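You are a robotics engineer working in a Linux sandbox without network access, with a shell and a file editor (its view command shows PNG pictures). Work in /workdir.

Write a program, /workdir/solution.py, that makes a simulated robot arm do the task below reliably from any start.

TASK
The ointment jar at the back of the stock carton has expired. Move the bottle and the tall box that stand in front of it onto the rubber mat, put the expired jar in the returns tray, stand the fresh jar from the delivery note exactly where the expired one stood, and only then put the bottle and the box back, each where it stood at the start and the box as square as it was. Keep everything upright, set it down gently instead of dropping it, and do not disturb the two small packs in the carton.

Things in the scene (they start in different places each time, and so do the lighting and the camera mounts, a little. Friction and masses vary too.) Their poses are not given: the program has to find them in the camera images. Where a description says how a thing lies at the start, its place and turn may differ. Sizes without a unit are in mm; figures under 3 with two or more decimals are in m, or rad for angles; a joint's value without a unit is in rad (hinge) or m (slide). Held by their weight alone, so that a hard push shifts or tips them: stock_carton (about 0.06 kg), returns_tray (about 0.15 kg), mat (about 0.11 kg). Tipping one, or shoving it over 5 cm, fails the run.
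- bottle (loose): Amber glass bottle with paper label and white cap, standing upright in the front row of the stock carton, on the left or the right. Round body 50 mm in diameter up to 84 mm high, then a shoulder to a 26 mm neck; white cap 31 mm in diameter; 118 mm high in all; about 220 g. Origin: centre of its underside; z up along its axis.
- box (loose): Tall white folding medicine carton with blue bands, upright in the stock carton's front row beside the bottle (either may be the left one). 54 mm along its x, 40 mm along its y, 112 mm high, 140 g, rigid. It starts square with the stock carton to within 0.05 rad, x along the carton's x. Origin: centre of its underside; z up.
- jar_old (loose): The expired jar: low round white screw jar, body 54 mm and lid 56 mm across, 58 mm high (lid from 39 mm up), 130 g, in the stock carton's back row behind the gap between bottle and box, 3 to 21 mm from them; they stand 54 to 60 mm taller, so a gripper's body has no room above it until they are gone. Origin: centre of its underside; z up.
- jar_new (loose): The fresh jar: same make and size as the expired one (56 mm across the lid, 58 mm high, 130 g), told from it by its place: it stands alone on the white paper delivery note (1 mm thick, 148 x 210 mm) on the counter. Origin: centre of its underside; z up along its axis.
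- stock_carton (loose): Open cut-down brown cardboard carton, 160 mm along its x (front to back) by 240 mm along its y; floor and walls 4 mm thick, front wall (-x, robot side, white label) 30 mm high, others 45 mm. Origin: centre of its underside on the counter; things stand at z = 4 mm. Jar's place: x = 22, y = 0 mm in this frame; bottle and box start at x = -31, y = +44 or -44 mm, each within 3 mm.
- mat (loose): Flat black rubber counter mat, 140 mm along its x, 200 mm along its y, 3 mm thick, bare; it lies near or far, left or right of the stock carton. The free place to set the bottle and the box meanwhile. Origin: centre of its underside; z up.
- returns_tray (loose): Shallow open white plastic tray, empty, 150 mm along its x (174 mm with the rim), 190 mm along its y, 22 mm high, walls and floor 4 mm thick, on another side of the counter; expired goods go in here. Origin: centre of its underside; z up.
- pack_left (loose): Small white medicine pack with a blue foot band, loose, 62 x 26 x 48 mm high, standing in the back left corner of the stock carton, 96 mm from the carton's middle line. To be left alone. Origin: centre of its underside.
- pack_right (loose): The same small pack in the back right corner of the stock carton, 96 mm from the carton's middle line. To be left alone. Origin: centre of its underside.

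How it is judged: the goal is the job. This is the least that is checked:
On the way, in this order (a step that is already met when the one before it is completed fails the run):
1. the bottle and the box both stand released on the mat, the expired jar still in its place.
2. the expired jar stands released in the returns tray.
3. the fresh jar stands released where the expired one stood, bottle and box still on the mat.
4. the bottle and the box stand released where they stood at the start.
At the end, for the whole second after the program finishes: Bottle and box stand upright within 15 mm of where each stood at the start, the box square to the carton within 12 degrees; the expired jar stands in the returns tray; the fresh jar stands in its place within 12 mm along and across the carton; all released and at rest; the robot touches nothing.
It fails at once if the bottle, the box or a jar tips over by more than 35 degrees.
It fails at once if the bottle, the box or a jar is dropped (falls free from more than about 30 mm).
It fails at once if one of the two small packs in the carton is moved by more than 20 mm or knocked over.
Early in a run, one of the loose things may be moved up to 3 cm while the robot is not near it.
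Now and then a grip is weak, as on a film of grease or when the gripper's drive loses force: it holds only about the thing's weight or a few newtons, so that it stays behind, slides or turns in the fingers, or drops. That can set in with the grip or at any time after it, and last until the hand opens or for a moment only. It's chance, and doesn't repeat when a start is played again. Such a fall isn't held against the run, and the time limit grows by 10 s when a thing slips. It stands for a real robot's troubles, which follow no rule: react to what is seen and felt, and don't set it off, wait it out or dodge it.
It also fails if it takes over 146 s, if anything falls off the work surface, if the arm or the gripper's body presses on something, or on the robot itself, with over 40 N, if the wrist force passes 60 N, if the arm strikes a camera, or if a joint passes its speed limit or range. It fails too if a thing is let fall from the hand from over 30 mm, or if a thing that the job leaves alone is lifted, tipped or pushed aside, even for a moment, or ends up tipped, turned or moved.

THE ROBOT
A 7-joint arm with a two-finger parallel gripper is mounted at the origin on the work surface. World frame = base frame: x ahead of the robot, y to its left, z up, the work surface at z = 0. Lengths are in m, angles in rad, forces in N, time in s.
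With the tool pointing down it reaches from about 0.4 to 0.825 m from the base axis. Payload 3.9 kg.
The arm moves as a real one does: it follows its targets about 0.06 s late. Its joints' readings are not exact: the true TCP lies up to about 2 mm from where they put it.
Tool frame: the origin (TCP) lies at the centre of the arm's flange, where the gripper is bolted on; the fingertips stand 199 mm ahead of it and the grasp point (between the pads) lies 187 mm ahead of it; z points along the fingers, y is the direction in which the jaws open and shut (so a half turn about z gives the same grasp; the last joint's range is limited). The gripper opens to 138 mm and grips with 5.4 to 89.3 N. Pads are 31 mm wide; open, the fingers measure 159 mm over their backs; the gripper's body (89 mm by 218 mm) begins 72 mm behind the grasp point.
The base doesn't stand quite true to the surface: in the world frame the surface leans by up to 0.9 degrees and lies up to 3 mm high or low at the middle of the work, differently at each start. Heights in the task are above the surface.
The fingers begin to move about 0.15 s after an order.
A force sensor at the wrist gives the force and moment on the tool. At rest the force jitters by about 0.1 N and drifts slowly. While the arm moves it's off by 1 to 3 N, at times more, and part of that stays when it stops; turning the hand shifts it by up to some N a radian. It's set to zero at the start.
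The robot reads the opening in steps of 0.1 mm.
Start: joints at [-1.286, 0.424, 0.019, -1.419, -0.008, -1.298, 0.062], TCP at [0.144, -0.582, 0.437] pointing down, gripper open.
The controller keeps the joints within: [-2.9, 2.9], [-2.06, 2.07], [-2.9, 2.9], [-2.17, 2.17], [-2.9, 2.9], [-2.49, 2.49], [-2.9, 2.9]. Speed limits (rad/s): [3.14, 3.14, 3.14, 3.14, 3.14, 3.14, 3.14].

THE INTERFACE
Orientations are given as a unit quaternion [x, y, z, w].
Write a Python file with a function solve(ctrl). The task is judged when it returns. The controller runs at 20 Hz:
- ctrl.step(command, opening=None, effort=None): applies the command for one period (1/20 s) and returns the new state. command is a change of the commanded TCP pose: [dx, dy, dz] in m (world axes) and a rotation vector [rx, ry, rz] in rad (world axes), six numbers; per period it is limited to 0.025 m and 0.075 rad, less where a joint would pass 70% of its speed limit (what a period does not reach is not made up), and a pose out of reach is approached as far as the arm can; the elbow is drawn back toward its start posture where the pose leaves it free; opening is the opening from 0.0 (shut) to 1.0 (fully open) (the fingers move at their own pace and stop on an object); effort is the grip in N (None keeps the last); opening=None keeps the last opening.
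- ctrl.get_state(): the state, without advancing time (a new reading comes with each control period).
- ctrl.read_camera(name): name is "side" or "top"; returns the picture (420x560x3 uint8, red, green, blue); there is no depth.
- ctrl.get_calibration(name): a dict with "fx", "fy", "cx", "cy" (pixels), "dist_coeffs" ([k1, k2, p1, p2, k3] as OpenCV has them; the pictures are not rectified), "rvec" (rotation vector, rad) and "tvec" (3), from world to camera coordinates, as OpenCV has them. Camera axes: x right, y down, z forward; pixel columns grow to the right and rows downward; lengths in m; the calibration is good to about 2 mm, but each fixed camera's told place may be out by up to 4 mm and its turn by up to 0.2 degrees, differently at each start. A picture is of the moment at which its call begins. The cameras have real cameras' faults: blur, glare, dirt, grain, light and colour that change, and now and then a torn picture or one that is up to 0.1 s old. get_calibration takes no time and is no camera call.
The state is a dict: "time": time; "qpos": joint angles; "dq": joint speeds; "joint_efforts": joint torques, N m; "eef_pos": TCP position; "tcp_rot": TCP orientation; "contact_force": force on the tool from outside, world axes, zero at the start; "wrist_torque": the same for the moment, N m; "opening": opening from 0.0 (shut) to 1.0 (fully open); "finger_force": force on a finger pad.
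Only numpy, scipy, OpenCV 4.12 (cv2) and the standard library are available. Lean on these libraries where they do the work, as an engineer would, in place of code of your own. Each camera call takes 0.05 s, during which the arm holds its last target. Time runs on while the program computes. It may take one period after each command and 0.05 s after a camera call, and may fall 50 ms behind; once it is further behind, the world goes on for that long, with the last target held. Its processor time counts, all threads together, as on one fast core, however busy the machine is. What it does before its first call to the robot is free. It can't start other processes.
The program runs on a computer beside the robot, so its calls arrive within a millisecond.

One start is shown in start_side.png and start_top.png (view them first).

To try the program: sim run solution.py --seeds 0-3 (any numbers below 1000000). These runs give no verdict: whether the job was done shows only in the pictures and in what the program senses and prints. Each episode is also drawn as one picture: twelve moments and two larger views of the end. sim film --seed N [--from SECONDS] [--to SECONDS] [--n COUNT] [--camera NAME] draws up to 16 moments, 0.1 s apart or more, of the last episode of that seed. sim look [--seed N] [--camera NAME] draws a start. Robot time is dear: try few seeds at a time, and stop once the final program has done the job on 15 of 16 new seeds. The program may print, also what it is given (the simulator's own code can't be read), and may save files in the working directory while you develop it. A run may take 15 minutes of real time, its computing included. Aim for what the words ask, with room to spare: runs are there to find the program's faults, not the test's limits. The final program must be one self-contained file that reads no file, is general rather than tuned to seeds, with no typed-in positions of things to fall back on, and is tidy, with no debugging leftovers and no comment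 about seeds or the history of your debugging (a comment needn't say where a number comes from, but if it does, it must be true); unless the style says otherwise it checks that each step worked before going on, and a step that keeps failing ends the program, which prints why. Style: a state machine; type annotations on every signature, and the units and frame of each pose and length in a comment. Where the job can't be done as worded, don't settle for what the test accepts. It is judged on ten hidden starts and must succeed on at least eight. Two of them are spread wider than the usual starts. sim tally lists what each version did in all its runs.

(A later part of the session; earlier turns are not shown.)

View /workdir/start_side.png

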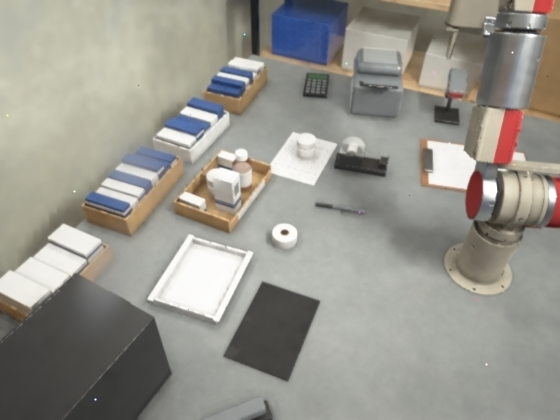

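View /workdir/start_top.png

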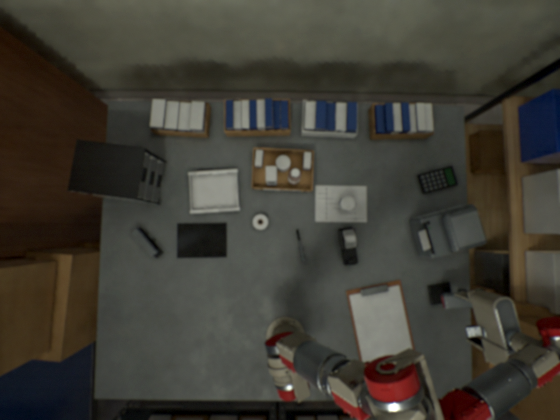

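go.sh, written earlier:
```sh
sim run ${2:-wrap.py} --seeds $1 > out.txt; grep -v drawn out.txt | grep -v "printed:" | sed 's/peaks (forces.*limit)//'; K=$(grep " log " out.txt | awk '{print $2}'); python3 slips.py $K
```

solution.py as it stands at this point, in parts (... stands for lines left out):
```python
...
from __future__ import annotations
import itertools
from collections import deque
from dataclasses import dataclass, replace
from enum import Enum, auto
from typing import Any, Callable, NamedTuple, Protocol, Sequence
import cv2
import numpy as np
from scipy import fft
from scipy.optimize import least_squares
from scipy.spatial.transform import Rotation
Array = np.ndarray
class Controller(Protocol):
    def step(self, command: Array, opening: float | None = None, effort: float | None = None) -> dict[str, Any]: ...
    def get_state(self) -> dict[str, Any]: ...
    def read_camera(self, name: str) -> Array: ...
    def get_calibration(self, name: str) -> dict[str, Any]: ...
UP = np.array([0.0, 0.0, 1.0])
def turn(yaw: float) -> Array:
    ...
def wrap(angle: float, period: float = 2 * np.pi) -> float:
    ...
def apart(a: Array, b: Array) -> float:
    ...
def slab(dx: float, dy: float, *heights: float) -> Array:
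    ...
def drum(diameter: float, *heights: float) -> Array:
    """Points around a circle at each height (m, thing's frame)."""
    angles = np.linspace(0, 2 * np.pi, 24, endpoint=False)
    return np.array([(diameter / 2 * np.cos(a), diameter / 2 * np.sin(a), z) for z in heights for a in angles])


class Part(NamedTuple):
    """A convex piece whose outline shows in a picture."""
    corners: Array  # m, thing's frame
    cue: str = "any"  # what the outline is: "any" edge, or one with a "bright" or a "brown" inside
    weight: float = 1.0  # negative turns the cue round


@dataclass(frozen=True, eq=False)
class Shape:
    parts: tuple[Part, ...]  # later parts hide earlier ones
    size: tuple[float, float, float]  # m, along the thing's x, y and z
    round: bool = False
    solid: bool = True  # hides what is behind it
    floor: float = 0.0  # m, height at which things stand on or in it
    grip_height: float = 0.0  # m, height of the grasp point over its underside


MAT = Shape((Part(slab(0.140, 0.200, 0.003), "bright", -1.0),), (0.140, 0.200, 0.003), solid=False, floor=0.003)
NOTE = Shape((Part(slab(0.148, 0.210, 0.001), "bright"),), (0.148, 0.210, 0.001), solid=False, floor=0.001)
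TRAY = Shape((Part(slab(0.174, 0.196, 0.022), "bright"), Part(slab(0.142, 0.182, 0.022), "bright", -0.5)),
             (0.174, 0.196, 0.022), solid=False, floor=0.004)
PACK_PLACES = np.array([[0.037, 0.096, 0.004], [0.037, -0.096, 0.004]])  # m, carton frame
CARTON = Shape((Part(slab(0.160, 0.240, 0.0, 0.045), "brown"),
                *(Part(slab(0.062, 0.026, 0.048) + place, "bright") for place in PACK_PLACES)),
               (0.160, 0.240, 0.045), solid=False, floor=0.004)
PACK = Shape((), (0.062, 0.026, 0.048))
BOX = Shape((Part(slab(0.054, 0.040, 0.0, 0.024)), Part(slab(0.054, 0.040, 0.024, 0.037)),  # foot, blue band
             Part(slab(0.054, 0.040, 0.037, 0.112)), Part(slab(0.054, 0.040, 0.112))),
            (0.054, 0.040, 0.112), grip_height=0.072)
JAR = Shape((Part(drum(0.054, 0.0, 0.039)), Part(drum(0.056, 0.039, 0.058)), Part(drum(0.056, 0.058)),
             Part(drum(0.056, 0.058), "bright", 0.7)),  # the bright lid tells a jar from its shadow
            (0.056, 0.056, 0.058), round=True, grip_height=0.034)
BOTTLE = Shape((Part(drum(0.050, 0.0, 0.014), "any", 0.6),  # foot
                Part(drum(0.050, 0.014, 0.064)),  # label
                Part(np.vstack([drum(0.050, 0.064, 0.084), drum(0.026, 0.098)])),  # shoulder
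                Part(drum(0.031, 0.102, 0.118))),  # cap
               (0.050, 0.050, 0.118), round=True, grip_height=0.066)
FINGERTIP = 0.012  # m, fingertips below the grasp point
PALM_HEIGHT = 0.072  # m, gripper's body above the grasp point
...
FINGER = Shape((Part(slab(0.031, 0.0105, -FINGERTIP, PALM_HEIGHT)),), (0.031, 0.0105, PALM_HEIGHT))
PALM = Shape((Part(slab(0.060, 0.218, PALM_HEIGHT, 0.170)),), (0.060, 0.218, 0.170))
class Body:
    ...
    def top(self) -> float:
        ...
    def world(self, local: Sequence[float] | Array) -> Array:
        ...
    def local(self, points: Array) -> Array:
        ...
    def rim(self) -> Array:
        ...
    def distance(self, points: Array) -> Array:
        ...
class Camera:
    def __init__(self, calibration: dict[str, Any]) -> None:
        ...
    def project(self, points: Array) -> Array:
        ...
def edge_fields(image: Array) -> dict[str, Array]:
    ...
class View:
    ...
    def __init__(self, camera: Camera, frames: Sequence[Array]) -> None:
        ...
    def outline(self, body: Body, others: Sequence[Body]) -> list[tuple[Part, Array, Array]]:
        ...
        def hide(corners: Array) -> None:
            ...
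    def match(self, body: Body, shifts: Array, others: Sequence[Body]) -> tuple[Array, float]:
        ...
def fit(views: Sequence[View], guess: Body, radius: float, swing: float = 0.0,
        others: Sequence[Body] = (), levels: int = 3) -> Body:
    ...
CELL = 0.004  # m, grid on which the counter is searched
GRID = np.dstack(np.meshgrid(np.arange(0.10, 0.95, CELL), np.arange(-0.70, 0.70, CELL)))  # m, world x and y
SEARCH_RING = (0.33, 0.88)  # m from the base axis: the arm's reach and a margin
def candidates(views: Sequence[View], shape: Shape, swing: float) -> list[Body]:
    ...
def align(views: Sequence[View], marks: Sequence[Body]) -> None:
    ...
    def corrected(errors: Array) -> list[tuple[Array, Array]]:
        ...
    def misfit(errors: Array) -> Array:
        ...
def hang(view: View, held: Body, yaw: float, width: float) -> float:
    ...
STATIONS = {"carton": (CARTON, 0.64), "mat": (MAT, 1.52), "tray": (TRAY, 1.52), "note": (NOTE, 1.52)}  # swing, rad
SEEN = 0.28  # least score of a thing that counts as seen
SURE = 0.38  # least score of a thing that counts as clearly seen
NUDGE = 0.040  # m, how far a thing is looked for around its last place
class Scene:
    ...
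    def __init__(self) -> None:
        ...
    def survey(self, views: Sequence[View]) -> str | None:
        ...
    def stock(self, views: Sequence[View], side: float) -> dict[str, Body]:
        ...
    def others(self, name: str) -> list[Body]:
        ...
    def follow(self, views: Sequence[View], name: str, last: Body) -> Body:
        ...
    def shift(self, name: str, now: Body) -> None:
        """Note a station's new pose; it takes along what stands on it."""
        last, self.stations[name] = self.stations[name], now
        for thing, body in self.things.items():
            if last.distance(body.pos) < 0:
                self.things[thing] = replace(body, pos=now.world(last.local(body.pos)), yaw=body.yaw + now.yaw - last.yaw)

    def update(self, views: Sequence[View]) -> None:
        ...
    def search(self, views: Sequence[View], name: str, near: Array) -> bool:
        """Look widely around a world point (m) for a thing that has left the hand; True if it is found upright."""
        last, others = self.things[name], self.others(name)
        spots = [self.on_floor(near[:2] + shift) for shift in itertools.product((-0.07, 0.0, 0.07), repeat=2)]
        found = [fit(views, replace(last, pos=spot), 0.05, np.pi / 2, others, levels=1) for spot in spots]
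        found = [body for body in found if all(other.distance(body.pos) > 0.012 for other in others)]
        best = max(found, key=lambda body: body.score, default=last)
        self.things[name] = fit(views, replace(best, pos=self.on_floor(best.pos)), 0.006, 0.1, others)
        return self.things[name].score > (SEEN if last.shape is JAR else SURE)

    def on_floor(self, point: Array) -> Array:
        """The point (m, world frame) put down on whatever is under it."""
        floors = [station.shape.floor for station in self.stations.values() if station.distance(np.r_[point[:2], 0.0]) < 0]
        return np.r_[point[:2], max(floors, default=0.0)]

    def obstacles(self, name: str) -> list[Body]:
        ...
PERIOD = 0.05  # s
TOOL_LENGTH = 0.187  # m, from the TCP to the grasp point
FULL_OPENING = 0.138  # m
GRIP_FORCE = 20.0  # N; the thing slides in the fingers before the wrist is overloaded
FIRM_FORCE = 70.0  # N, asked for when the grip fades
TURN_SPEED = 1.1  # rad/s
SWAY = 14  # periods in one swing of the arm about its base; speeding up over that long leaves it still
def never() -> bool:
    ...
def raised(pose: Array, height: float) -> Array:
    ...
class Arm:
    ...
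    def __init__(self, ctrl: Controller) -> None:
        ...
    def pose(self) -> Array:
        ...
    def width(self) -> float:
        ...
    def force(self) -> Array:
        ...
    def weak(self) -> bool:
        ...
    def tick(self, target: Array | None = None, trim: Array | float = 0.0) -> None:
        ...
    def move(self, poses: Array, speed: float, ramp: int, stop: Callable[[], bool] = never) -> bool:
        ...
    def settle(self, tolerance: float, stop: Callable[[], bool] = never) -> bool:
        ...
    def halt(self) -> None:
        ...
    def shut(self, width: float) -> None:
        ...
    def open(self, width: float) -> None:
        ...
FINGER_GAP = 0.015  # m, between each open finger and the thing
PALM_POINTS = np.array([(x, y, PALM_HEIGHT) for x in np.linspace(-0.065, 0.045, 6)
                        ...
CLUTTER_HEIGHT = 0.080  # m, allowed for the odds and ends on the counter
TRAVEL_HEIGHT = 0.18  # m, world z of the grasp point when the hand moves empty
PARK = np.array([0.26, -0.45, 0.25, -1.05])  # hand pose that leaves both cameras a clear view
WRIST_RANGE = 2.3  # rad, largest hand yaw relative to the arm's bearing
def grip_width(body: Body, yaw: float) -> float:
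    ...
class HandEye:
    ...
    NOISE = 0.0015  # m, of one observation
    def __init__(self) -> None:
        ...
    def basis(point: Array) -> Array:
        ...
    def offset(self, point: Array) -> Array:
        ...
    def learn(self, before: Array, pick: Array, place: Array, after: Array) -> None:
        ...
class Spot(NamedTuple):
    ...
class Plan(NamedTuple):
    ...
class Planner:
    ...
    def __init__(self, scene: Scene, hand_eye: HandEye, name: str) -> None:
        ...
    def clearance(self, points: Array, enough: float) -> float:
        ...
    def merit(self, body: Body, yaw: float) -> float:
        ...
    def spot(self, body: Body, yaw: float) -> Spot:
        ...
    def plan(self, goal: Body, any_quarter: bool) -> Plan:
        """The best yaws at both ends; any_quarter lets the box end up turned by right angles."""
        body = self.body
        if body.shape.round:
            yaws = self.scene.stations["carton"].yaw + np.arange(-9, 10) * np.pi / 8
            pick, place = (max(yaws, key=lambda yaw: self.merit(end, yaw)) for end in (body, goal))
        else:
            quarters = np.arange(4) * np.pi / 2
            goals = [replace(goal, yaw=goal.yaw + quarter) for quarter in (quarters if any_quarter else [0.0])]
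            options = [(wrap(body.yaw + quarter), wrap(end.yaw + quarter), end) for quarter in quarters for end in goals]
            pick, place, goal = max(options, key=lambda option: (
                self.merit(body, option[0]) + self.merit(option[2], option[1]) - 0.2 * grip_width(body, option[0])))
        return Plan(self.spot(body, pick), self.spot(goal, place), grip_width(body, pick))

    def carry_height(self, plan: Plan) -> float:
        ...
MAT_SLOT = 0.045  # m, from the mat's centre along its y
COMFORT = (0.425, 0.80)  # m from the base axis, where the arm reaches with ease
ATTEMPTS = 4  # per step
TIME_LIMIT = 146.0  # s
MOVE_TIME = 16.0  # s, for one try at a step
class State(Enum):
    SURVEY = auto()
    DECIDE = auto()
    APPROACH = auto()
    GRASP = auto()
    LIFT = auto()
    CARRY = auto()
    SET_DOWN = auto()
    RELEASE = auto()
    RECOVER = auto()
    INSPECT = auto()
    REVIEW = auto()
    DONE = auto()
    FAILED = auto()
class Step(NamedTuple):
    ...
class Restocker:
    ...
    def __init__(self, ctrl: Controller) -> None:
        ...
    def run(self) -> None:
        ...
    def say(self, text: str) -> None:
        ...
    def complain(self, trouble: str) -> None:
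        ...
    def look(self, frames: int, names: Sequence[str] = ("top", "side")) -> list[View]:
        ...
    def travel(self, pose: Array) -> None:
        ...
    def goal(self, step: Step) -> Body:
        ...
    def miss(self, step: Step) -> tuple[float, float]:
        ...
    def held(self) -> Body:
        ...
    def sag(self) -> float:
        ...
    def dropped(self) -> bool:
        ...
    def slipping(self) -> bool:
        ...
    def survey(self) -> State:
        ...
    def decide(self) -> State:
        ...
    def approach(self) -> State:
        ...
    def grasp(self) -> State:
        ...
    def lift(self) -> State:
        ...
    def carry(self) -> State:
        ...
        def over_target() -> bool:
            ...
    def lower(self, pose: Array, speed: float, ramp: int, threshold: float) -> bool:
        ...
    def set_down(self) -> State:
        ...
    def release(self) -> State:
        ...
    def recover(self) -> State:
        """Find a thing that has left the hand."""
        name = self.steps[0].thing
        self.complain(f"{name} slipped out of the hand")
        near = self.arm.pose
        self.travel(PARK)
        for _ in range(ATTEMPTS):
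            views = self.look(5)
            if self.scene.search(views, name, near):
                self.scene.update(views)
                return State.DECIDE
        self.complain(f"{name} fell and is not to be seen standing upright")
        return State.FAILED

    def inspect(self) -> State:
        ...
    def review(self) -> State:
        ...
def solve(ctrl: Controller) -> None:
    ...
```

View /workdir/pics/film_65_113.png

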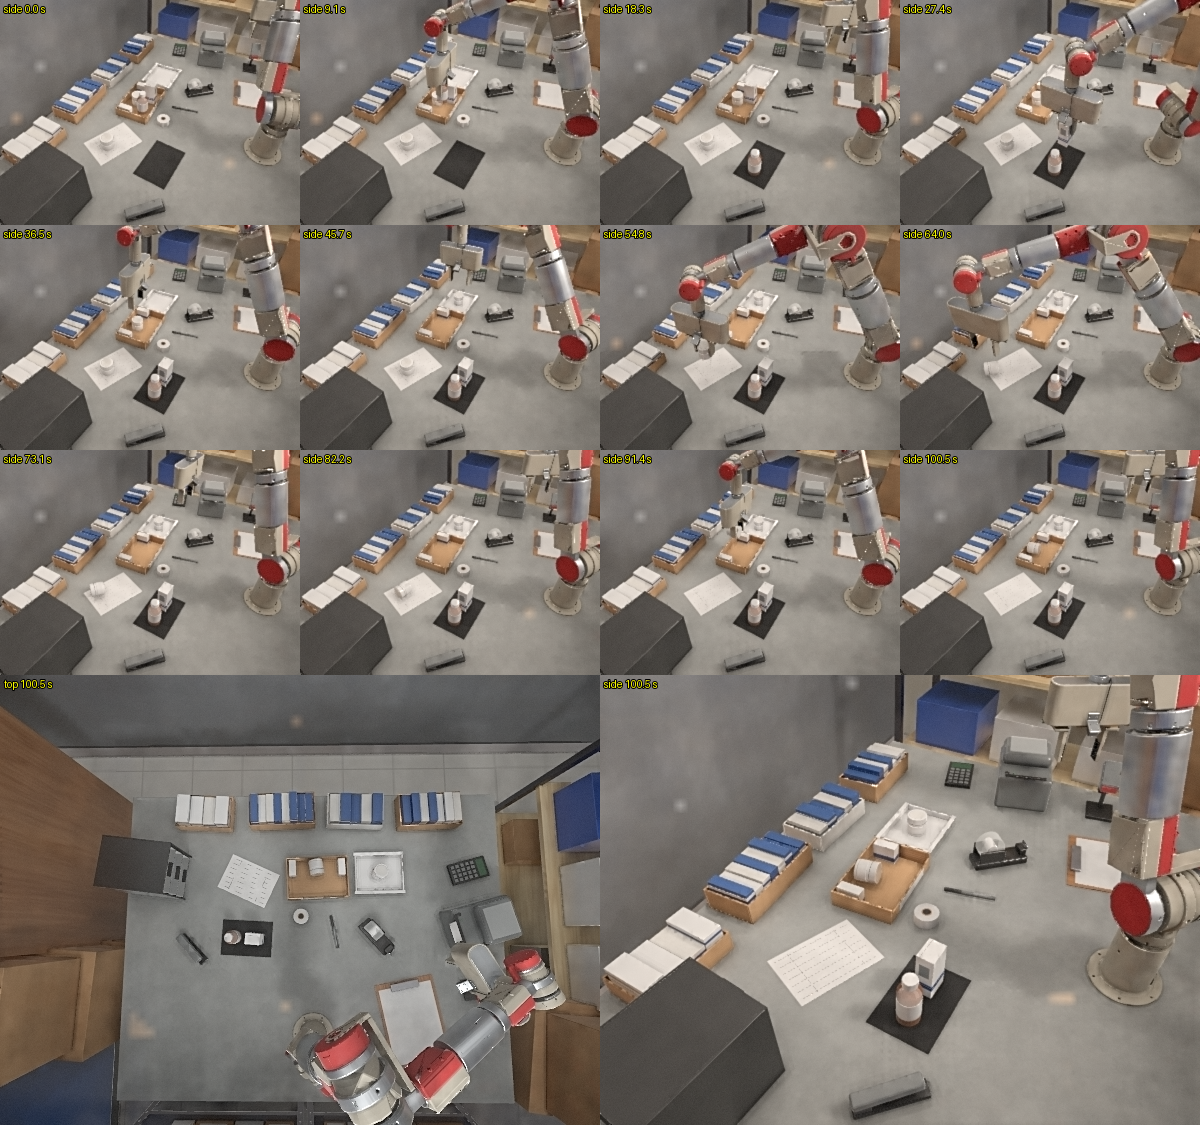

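```bash
cd /workdir && awk 'length>120{print FILENAME": "FNR": "length}' solution.py; cat t18.py; echo ----; cat wrap.py; echo ----; cat go.sh; ls -lt data | head -40; sim tally | tail -30
```

```text
solution.py: 408: 122
solution.py: 432: 123
solution.py: 680: 121
from dev import *
from solution import *
import time
rng=np.random.default_rng(0)
SH=dict(bottle=BOTTLE,box=BOX,jar_old=JAR,jar_new=JAR)
for key in '50629 48272 67109'.split():
    log,pics,cal,ev=run(key)
    for p in pics:
        if p[1] not in('inspect','recover'): continue
        e=min((e for e in ev if e[1]==p[1] and e[0]>p[0]),key=lambda e:e[0]-p[0]); n=e[2]
        sc=Scene(); sc.stations={k:Body(STATIONS[k][0],*e[3][k]) for k in STATIONS}; sc.things={k:Body(SH[k],*e[3][k]) for k in SH}
        b=sc.things[n]; sc.things[n]=replace(b,yaw=b.yaw+rng.uniform(-1,1)); t=time.process_time()
        ok=sc.search(views(p),n,b.pos+np.r_[rng.uniform(-.06,.06,2),0]); f=sc.things[n]
        print(key,round(p[0]),p[1],n,ok,f"{apart(f.pos,b.pos)*1000:.0f} mm yaw {wrap(f.yaw-b.yaw,np.pi) if n=='box' else 0:.2f} s {f.score:.2f} (was {b.score:.2f}) t {time.process_time()-t:.1f}")
----
import sys; sys.path.insert(0,'/workdir')
import solution as S, pickle, time, os, numpy as np
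class Spy:
    def __init__(s,c): s.c=c; s.log=[]; s.pics=[]; s.tag=''; s.r=None; s.ev=[]
    def step(s,cmd,opening=None,effort=None):
        st=s.c.step(cmd,opening,effort); s.log.append((s.tag,s.r.arm.target.copy(),st,opening)); return st
    def get_state(s): return s.c.get_state()
    def get_calibration(s,n): return s.c.get_calibration(n)
    def read_camera(s,n):
        return s.c.read_camera(n)
def solve(ctrl):
    S.cv2.setNumThreads(1)
    spy=Spy(ctrl); r=spy.r=S.Restocker(spy)
    for st in S.State:
        n=st.name.lower()
        if hasattr(r,n):
            def mk(f,n):
                def g(*a,**k):
                    spy.tag=n; o=f(*a,**k)
                    spy.ev.append((ctrl.get_state()['time'],n,r.steps[0].thing if r.steps else '',{k:(b.pos,b.yaw,b.score) for k,b in (r.scene.stations|r.scene.things).items()},None if not hasattr(r,'plan') else (r.plan.source.hand,r.plan.target.hand,r.plan.target.body.pos,r.plan.source.sidestep,r.plan.target.sidestep),r.arm.pose))
                    return o
                return g
            setattr(r,n,mk(getattr(r,n),n))
    look=r.look
    def lk(*a,**k):
        t=ctrl.get_state()['time']; V=look(*a,**k); spy.pics.append((t,spy.tag,[(v.camera.rot,v.camera.pos,np.clip(v.image+.5,0,255).astype(np.uint8)) for v in V])); return V
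    r.look=lk
    cal={n:ctrl.get_calibration(n) for n in('top','side')}
    try: r.run()
    finally:
        key=f"{abs(cal['top']['tvec'][0]*cal['side']['tvec'][1])*1e9:.0f}"[-5:]+f"_{int(time.time())%100000}"
        print('log',key)
        pickle.dump((spy.log,spy.pics,cal,spy.ev),open(f'/workdir/data/r{key}.pkl','wb'))
----
sim run ${2:-wrap.py} --seeds $1 > out.txt; grep -v drawn out.txt | grep -v "printed:" | sed 's/peaks (forces.*limit)//'; K=$(grep " log " out.txt | awk '{print $2}'); python3 slips.py $K
total 412800
-rw-r--r-- 1 agent agent 24394441 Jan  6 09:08 r85683_26492.pkl
-rw-r--r-- 1 agent agent 38994343 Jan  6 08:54 r67109_25640.pkl
-rw-r--r-- 1 agent agent 38254407 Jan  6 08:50 r48272_25407.pkl
-rw-r--r-- 1 agent agent 15367062 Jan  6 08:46 r50629_25163.pkl
-rw-r--r-- 1 agent agent  7057810 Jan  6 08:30 g43_1799224253.205.pkl
-rw-r--r-- 1 agent agent  7057810 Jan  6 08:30 g42_1799224249.629.pkl
-rw-r--r-- 1 agent agent  7057810 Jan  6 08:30 g41_1799224248.617.pkl
-rw-r--r-- 1 agent agent  7057810 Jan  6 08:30 g40_1799224243.895.pkl
-rw-r--r-- 1 agent agent  7057810 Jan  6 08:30 g39_1799224242.747.pkl
-rw-r--r-- 1 agent agent  7057810 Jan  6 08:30 g38_1799224238.091.pkl
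-rw-r--r-- 1 agent agent  7057810 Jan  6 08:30 g37_1799224236.788.pkl
-rw-r--r-- 1 agent agent  7057810 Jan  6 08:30 g36_1799224232.267.pkl
-rw-r--r-- 1 agent agent  7057810 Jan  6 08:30 g35_1799224231.057.pkl
-rw-r--r-- 1 agent agent  7057810 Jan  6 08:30 g34_1799224226.927.pkl
-rw-r--r-- 1 agent agent  7057810 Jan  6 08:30 g33_1799224224.704.pkl
-rw-r--r-- 1 agent agent  7057810 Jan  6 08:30 g32_1799224220.779.pkl
-rw-r--r-- 1 agent agent  7057810 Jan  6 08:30 g31_1799224219.276.pkl
-rw-r--r-- 1 agent agent  7057810 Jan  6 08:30 g30_1799224214.524.pkl
-rw-r--r-- 1 agent agent  7057810 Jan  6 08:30 g29_1799224212.814.pkl
-rw-r--r-- 1 agent agent  7057810 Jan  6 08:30 g28_1799224207.521.pkl
-rw-r--r-- 1 agent agent  7057810 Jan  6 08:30 g27_1799224202.975.pkl
-rw-r--r-- 1 agent agent  7057810 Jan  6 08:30 g26_1799224200.709.pkl
-rw-r--r-- 1 agent agent  7057810 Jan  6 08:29 g25_1799224199.478.pkl
-rw-r--r-- 1 agent agent  7057810 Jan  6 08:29 g24_1799224198.522.pkl
-rw-r--r-- 1 agent agent  7057810 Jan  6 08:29 g23_1799224185.455.pkl
-rw-r--r-- 1 agent agent  7057810 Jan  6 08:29 g22_1799224185.436.pkl
-rw-r--r-- 1 agent agent  7057810 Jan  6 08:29 g21_1799224185.313.pkl
-rw-r--r-- 1 agent agent  7057810 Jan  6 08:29 g20_1799224185.008.pkl
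-rw-r--r-- 1 agent agent   297880 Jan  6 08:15 rexp2.pkl
-rw-r--r-- 1 agent agent 37049622 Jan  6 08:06 exp1.pkl
-rw-r--r-- 1 agent agent  7057810 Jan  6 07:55 g13_1799222141.776.pkl
-rw-r--r-- 1 agent agent  7057810 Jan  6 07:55 g12_1799222141.495.pkl
-rw-r--r-- 1 agent agent  7057810 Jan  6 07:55 g11_1799222141.375.pkl
-rw-r--r-- 1 agent agent  7057810 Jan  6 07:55 g10_1799222132.387.pkl
-rw-r--r-- 1 agent agent  7057810 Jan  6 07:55 g9_1799222124.414.pkl
-rw-r--r-- 1 agent agent  7057810 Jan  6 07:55 g7_1799222123.584.pkl
-rw-r--r-- 1 agent agent  7057810 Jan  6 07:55 g8_1799222123.604.pkl
-rw-r--r-- 1 agent agent  7057810 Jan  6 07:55 g6_1799222117.429.pkl
-rw-r--r-- 1 agent agent  7057810 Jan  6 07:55 g5_1799222107.903.pkl
version 1, grab.py: 38 runs, on seeds 0-37; peak wrist force 3 N, highest fall 0 mm, largest shift of a thing to be left alone 0 mm
version 2, exp1.py: 1 runs, on seeds 0; peak wrist force 22 N, highest fall 0 mm, largest shift of a thing to be left alone 553 mm
version 3, wrap.py: 4 runs, on seeds 0-3; peak wrist force 11 N, highest fall 0 mm, largest shift of a thing to be left alone 280 mm
version 4, exp2.py: 1 runs, on seeds 1; peak wrist force 4 N, highest fall 0 mm, largest shift of a thing to be left alone 0 mm
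version 5, wrap.py: 4 runs, on seeds 1-4; peak wrist force 8 N, highest fall 0 mm, largest shift of a thing to be left alone 271 mm
version 6, exp3.py: 1 runs, on seeds 4; peak wrist force 14 N, highest fall 0 mm, largest shift of a thing to be left alone 0 mm
version 7, wrap.py: 12 runs, on seeds 1,5-7,100-107; peak wrist force 15 N, highest fall 0 mm, largest shift of a thing to be left alone 7 mm
version 8, inj_a.py: 1 runs, on seeds 110; peak wrist force 9 N, highest fall 77 mm, largest shift of a thing to be left alone 425 mm
version 9, inj_b.py: 1 runs, on seeds 111; peak wrist force 13 N, highest fall 76 mm, largest shift of a thing to be left alone 121 mm
version 10, inj_c.py: 1 runs, on seeds 112; peak wrist force 29 N, highest fall 7 mm, largest shift of a thing to be left alone 2 mm
version 11, inj_d.py: 1 runs, on seeds 113; peak wrist force 10 N, highest fall 59 mm, largest shift of a thing to be left alone 351 mm
The program as it stands hasn't run.
```

```bash
cd /workdir && cat dev.py && cat > t20.py <<'EOF'
from dev import *
from solution import *
import time
def lying(shape):
    """variants"""
    out=[]
    for spin in ([0] if shape.round else [0,np.pi/2]):
        R=Rotation.from_euler('zy',[spin,np.pi/2]).as_matrix()
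        size=np.abs(R@shape.size)
        parts=tuple(Part((p.corners-UP*shape.size[2]/2)@R.T+UP*size[2]/2,p.cue,p.weight) for p in shape.parts if np.ptp(p.corners[:,2])>0)
        out.append(Shape(parts,tuple(size)))
    return out
SH=dict(bottle=BOTTLE,box=BOX,jar_old=JAR,jar_new=JAR)
for key in '85683 50629 48272 67109'.split():
    log,pics,cal,ev=run(key)
    for p in pics:
        if p[1] not in('inspect','recover'): continue
        e=min((e for e in ev if e[1]==p[1] and e[0]>p[0]),key=lambda e:e[0]-p[0]); n=e[2]
        sc=Scene(); sc.stations={k:Body(STATIONS[k][0],*e[3][k]) for k in STATIONS}; sc.things={k:Body(SH[k],*e[3][k]) for k in SH}
        b=sc.things[n]; V=views(p); t=time.process_time()
        up=fit(V,b,0.006,0.1,sc.others(n))
        L=max((fit(V,Body(s,b.pos),0.04,np.pi,sc.others(n),levels=1) for s in lying(b.shape)),key=lambda b:b.score)
        L=fit(V,L,0.003,0.1,sc.others(n))
        print(key,round(p[0]),p[1],n,f"up {up.score:.2f} lying {L.score:.2f} d {apart(L.pos,b.pos)*1000:.0f} t {time.process_time()-t:.1f}")
EOF
python3 t20.py
```

```text
import numpy as np, cv2, pickle, glob
def load():
    fs=sorted(glob.glob('/workdir/data/g*.pkl'),key=lambda f:float(f.split('_')[-1][:-4]))
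    return [pickle.load(open(f,'rb')) for f in fs]
def proj(c,P):
    K=np.array([[c['fx'],0,c['cx']],[0,c['fy'],c['cy']],[0,0,1]])
    return cv2.projectPoints(np.asarray(P,float).reshape(-1,3),c['rvec'],c['tvec'],K,c['dist_coeffs'])[0].reshape(-1,2)
def ortho(img,c,z=0,res=0.002,xr=(0.25,0.95),yr=(-0.55,0.55)):
    xs=np.arange(xr[1],xr[0],-res); ys=np.arange(yr[1],yr[0],-res)
    X,Y=np.meshgrid(xs,ys,indexing='ij')
    uv=proj(c,np.stack([X,Y,X*0+z],-1)).reshape(*X.shape,2).astype(np.float32)
    return cv2.remap(img,uv[...,0],uv[...,1],cv2.INTER_CUBIC)
def norm(im):
    im=im.astype(np.float32); return np.clip(im/np.percentile(im,99.5)*250,0,255).astype(np.uint8)
def save(n,im): cv2.imwrite(n,im[...,::-1])
def grid(l,k):
    l=list(l)
    while len(l)%k: l.append(l[0]*0)
    return np.vstack([np.hstack(l[i:i+k]) for i in range(0,len(l),k)])
def overlay(V,bodies,centre,hs=(45,60),size=480):
    out=[]
    for v,h in zip(V,hs):
        u,w=v.camera.project(np.asarray(centre,float)).astype(int)
        im=np.pad(v.image,((100,100),(100,100),(0,0)))[w-h+100:w+h+100,u-h+100:u+h+100]
        im=cv2.resize(norm(im),(size,size),interpolation=cv2.INTER_CUBIC); k=size/2/h
        for b in bodies:
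            for part,pts,ex in v.outline(b,[o for o in bodies if o is not b]):
                for p in v.camera.project(pts):
                    cv2.circle(im,(int((p[0]-u+h+.5)*k),int((p[1]-w+h+.5)*k)),1,(255,0,0),-1)
        out.append(im)
    return out
def views(pic):
    import solution as S
    out=[]
    for rot,pos,im in pic[2]:
        n='top' if pos[2]>1.05 else 'side'
        c=S.Camera(load.cal[n]); c.rot,c.pos=rot,pos
        out.append(S.View(c,[im.astype(np.float32)]*3))
    return out
def run(key):
    r=pickle.load(open(sorted(glob.glob(f'/workdir/data/r{key}*'))[-1],'rb')); load.cal=r[2]; return r
85683 19 inspect bottle up 0.85 lying 0.50 d 20 t 1.8
85683 33 inspect box up 0.98 lying 0.44 d 4 t 2.4
85683 48 inspect jar_old up 0.62 lying 0.39 d 9 t 0.5
85683 58 recover jar_new up 0.39 lying 0.50 d 14 t 0.5
85683 71 inspect jar_new up 0.46 lying 0.47 d 2 t 0.5
85683 82 inspect jar_new up 0.39 lying 0.48 d 6 t 0.5
85683 98 inspect jar_new up 0.54 lying 0.76 d 8 t 0.5
50629 16 inspect box up 0.85 lying 0.48 d 0 t 2.5
50629 27 recover bottle up 0.31 lying 0.51 d 6 t 1.4
50629 35 inspect bottle up 0.30 lying 0.51 d 5 t 1.3
50629 42 inspect bottle up 0.30 lying 0.51 d 5 t 1.4
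50629 49 inspect bottle up 0.30 lying 0.51 d 5 t 1.5
48272 13 inspect box up 0.75 lying 0.36 d 18 t 2.6
48272 27 inspect box up 0.73 lying 0.44 d 6 t 2.9
48272 42 inspect bottle up 0.72 lying 0.39 d 4 t 1.7
48272 53 inspect jar_old up 1.04 lying 0.60 d 6 t 0.5
48272 70 inspect jar_old up 0.74 lying 0.42 d 1 t 0.6
48272 85 inspect jar_new up 1.04 lying 0.58 d 6 t 0.5
48272 101 inspect bottle up 0.65 lying 0.35 d 50 t 1.6
48272 110 recover box up 0.59 lying 0.65 d 34 t 2.2
48272 128 inspect box up 0.30 lying 0.35 d 26 t 2.4
48272 134 inspect box up 0.35 lying 0.36 d 30 t 2.0
48272 140 inspect box up 0.32 lying 0.34 d 35 t 2.0
67109 13 inspect bottle up 0.42 lying 0.24 d 32 t 1.2
67109 28 inspect bottle up 0.76 lying 0.32 d 16 t 1.3
67109 42 inspect box up 0.85 lying 0.48 d 11 t 2.3
67109 58 inspect jar_old up 0.55 lying 0.45 d 3 t 0.4
67109 73 inspect jar_new up 1.07 lying 0.61 d 2 t 0.4
67109 88 inspect jar_new up 1.06 lying 0.59 d 1 t 0.4
67109 105 inspect box up 0.68 lying 0.32 d 13 t 2.6
67109 125 inspect bottle up 0.76 lying 0.32 d 17 t 1.4
67109 140 inspect bottle up 0.46 lying 0.28 d 13 t 1.2
```

```bash
cd /workdir && python3 - <<'EOF'
s=open('solution.py').read()
def rep(a,b):
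    global s
    assert s.count(a)==1,a
    s=s.replace(a,b)
rep('''    grip_height: float = 0.0  # m, height of the grasp point over its underside

''','''    grip_height: float = 0.0  # m, height of the grasp point over its underside

    def toppled(self) -> list[Shape]:
        """The ways it can lie on its side."""
        shapes = []
        for spin in (0.0,) if self.round else (0.0, np.pi / 2):
            tip = Rotation.from_euler("zy", [spin, np.pi / 2])
            size = np.abs(tip.apply(self.size))  # m
            parts = [part._replace(corners=tip.apply(part.corners - UP * self.size[2] / 2) + UP * size[2] / 2)
                     for part in self.parts if np.ptp(part.corners[:, 2]) > 0]
            shapes.append(Shape(tuple(parts), tuple(size)))
        return shapes

''')
rep('''        self.things[name] = fit(views, replace(best, pos=self.on_floor(best.pos)), 0.006, 0.1, others)
        return self.things[name].score > (SEEN if last.shape is JAR else SURE)
''','''        best = self.things[name] = fit(views, replace(best, pos=self.on_floor(best.pos)), 0.006, 0.1, others)
        lying = max((fit(views, Body(shape, best.pos), NUDGE, np.pi, others, levels=1)
                     for shape in last.shape.toppled()), key=lambda body: body.score)
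        return best.score > max(SEEN if last.shape is JAR else SURE, fit(views, lying, 0.003, 0.1, others).score - 0.03)
''')
rep('''                self.things[thing] = replace(body, pos=now.world(last.local(body.pos)), yaw=body.yaw + now.yaw - last.yaw)
''','''                self.things[thing] = replace(body, pos=now.world(last.local(body.pos)),
                                             yaw=body.yaw + now.yaw - last.yaw)
''')
rep('''        floors = [station.shape.floor for station in self.stations.values() if station.distance(np.r_[point[:2], 0.0]) < 0]
        return np.r_[point[:2], max(floors, default=0.0)]
''','''        foot = np.r_[point[:2], 0.0]
        floors = [station.shape.floor for station in self.stations.values() if station.distance(foot) < 0]
        return foot + UP * max(floors, default=0.0)
''')
rep('''            options = [(wrap(body.yaw + quarter), wrap(end.yaw + quarter), end) for quarter in quarters for end in goals]
''','''            options = [(wrap(body.yaw + quarter), wrap(end.yaw + quarter), end)
                       for quarter in quarters for end in goals]
''')
rep('''        for _ in range(ATTEMPTS):
            views = self.look(5)
            if self.scene.search''','''        for _ in range(2):
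            views = self.look(5)
            if self.scene.search''')
open('solution.py','w').write(s)
EOF
awk 'length>120{print FILENAME": "FNR": "length}' solution.py; python3 -m pyflakes solution.py 2>&1 | head; sed -i "s/'50629 48272 67109'/'85683 50629 48272 67109'/" t18.py; python3 t18.py
```

```text
85683 19 inspect bottle True 0 mm yaw 0.00 s 0.86 (was 0.86) t 1.8
85683 33 inspect box True 0 mm yaw 0.01 s 0.98 (was 0.98) t 7.5
85683 48 inspect jar_old True 0 mm yaw 0.00 s 0.63 (was 0.62) t 0.7
85683 58 recover jar_new False 1 mm yaw 0.00 s 0.40 (was 0.40) t 0.7
85683 71 inspect jar_new True 0 mm yaw 0.00 s 0.46 (was 0.47) t 0.6
85683 82 inspect jar_new False 0 mm yaw 0.00 s 0.40 (was 0.39) t 0.7
85683 98 inspect jar_new False 6 mm yaw 0.00 s 0.54 (was 0.47) t 0.6
50629 16 inspect box True 0 mm yaw -0.00 s 0.85 (was 0.85) t 6.9
50629 27 recover bottle False 0 mm yaw 0.00 s 0.30 (was 0.31) t 1.5
50629 35 inspect bottle False 1 mm yaw 0.00 s 0.30 (was 0.30) t 1.4
50629 42 inspect bottle False 1 mm yaw 0.00 s 0.31 (was 0.30) t 1.5
50629 49 inspect bottle False 1 mm yaw 0.00 s 0.29 (was 0.30) t 1.4
48272 13 inspect box True 0 mm yaw -0.03 s 0.75 (was 0.75) t 7.1
48272 27 inspect box True 0 mm yaw -0.01 s 0.73 (was 0.73) t 6.8
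48272 42 inspect bottle True 0 mm yaw 0.00 s 0.70 (was 0.72) t 1.6
48272 53 inspect jar_old True 0 mm yaw 0.00 s 1.04 (was 1.04) t 0.7
48272 70 inspect jar_old True 0 mm yaw 0.00 s 0.74 (was 0.74) t 0.7
48272 85 inspect jar_new True 0 mm yaw 0.00 s 1.04 (was 1.04) t 0.6
48272 101 inspect bottle True 0 mm yaw 0.00 s 0.65 (was 0.65) t 1.5
48272 110 recover box False 5 mm yaw 0.05 s 0.60 (was 0.59) t 6.4
48272 128 inspect box False 3 mm yaw 0.03 s 0.30 (was 0.29) t 6.2
48272 134 inspect box False 2 mm yaw 0.19 s 0.33 (was 0.31) t 6.0
48272 140 inspect box False 1 mm yaw 0.07 s 0.32 (was 0.31) t 6.7
67109 13 inspect bottle True 1 mm yaw 0.00 s 0.43 (was 0.42) t 1.5
67109 28 inspect bottle True 0 mm yaw 0.00 s 0.76 (was 0.76) t 1.7
67109 42 inspect box True 0 mm yaw 0.01 s 0.85 (was 0.85) t 6.7
67109 58 inspect jar_old True 0 mm yaw 0.00 s 0.55 (was 0.56) t 0.7
67109 73 inspect jar_new True 0 mm yaw 0.00 s 1.07 (was 1.07) t 0.8
67109 88 inspect jar_new True 0 mm yaw 0.00 s 1.06 (was 1.06) t 0.7
67109 105 inspect box True 0 mm yaw 0.02 s 0.68 (was 0.68) t 7.0
67109 125 inspect bottle True 0 mm yaw 0.00 s 0.75 (was 0.76) t 1.4
67109 140 inspect bottle True 0 mm yaw 0.00 s 0.46 (was 0.46) t 1.5
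```

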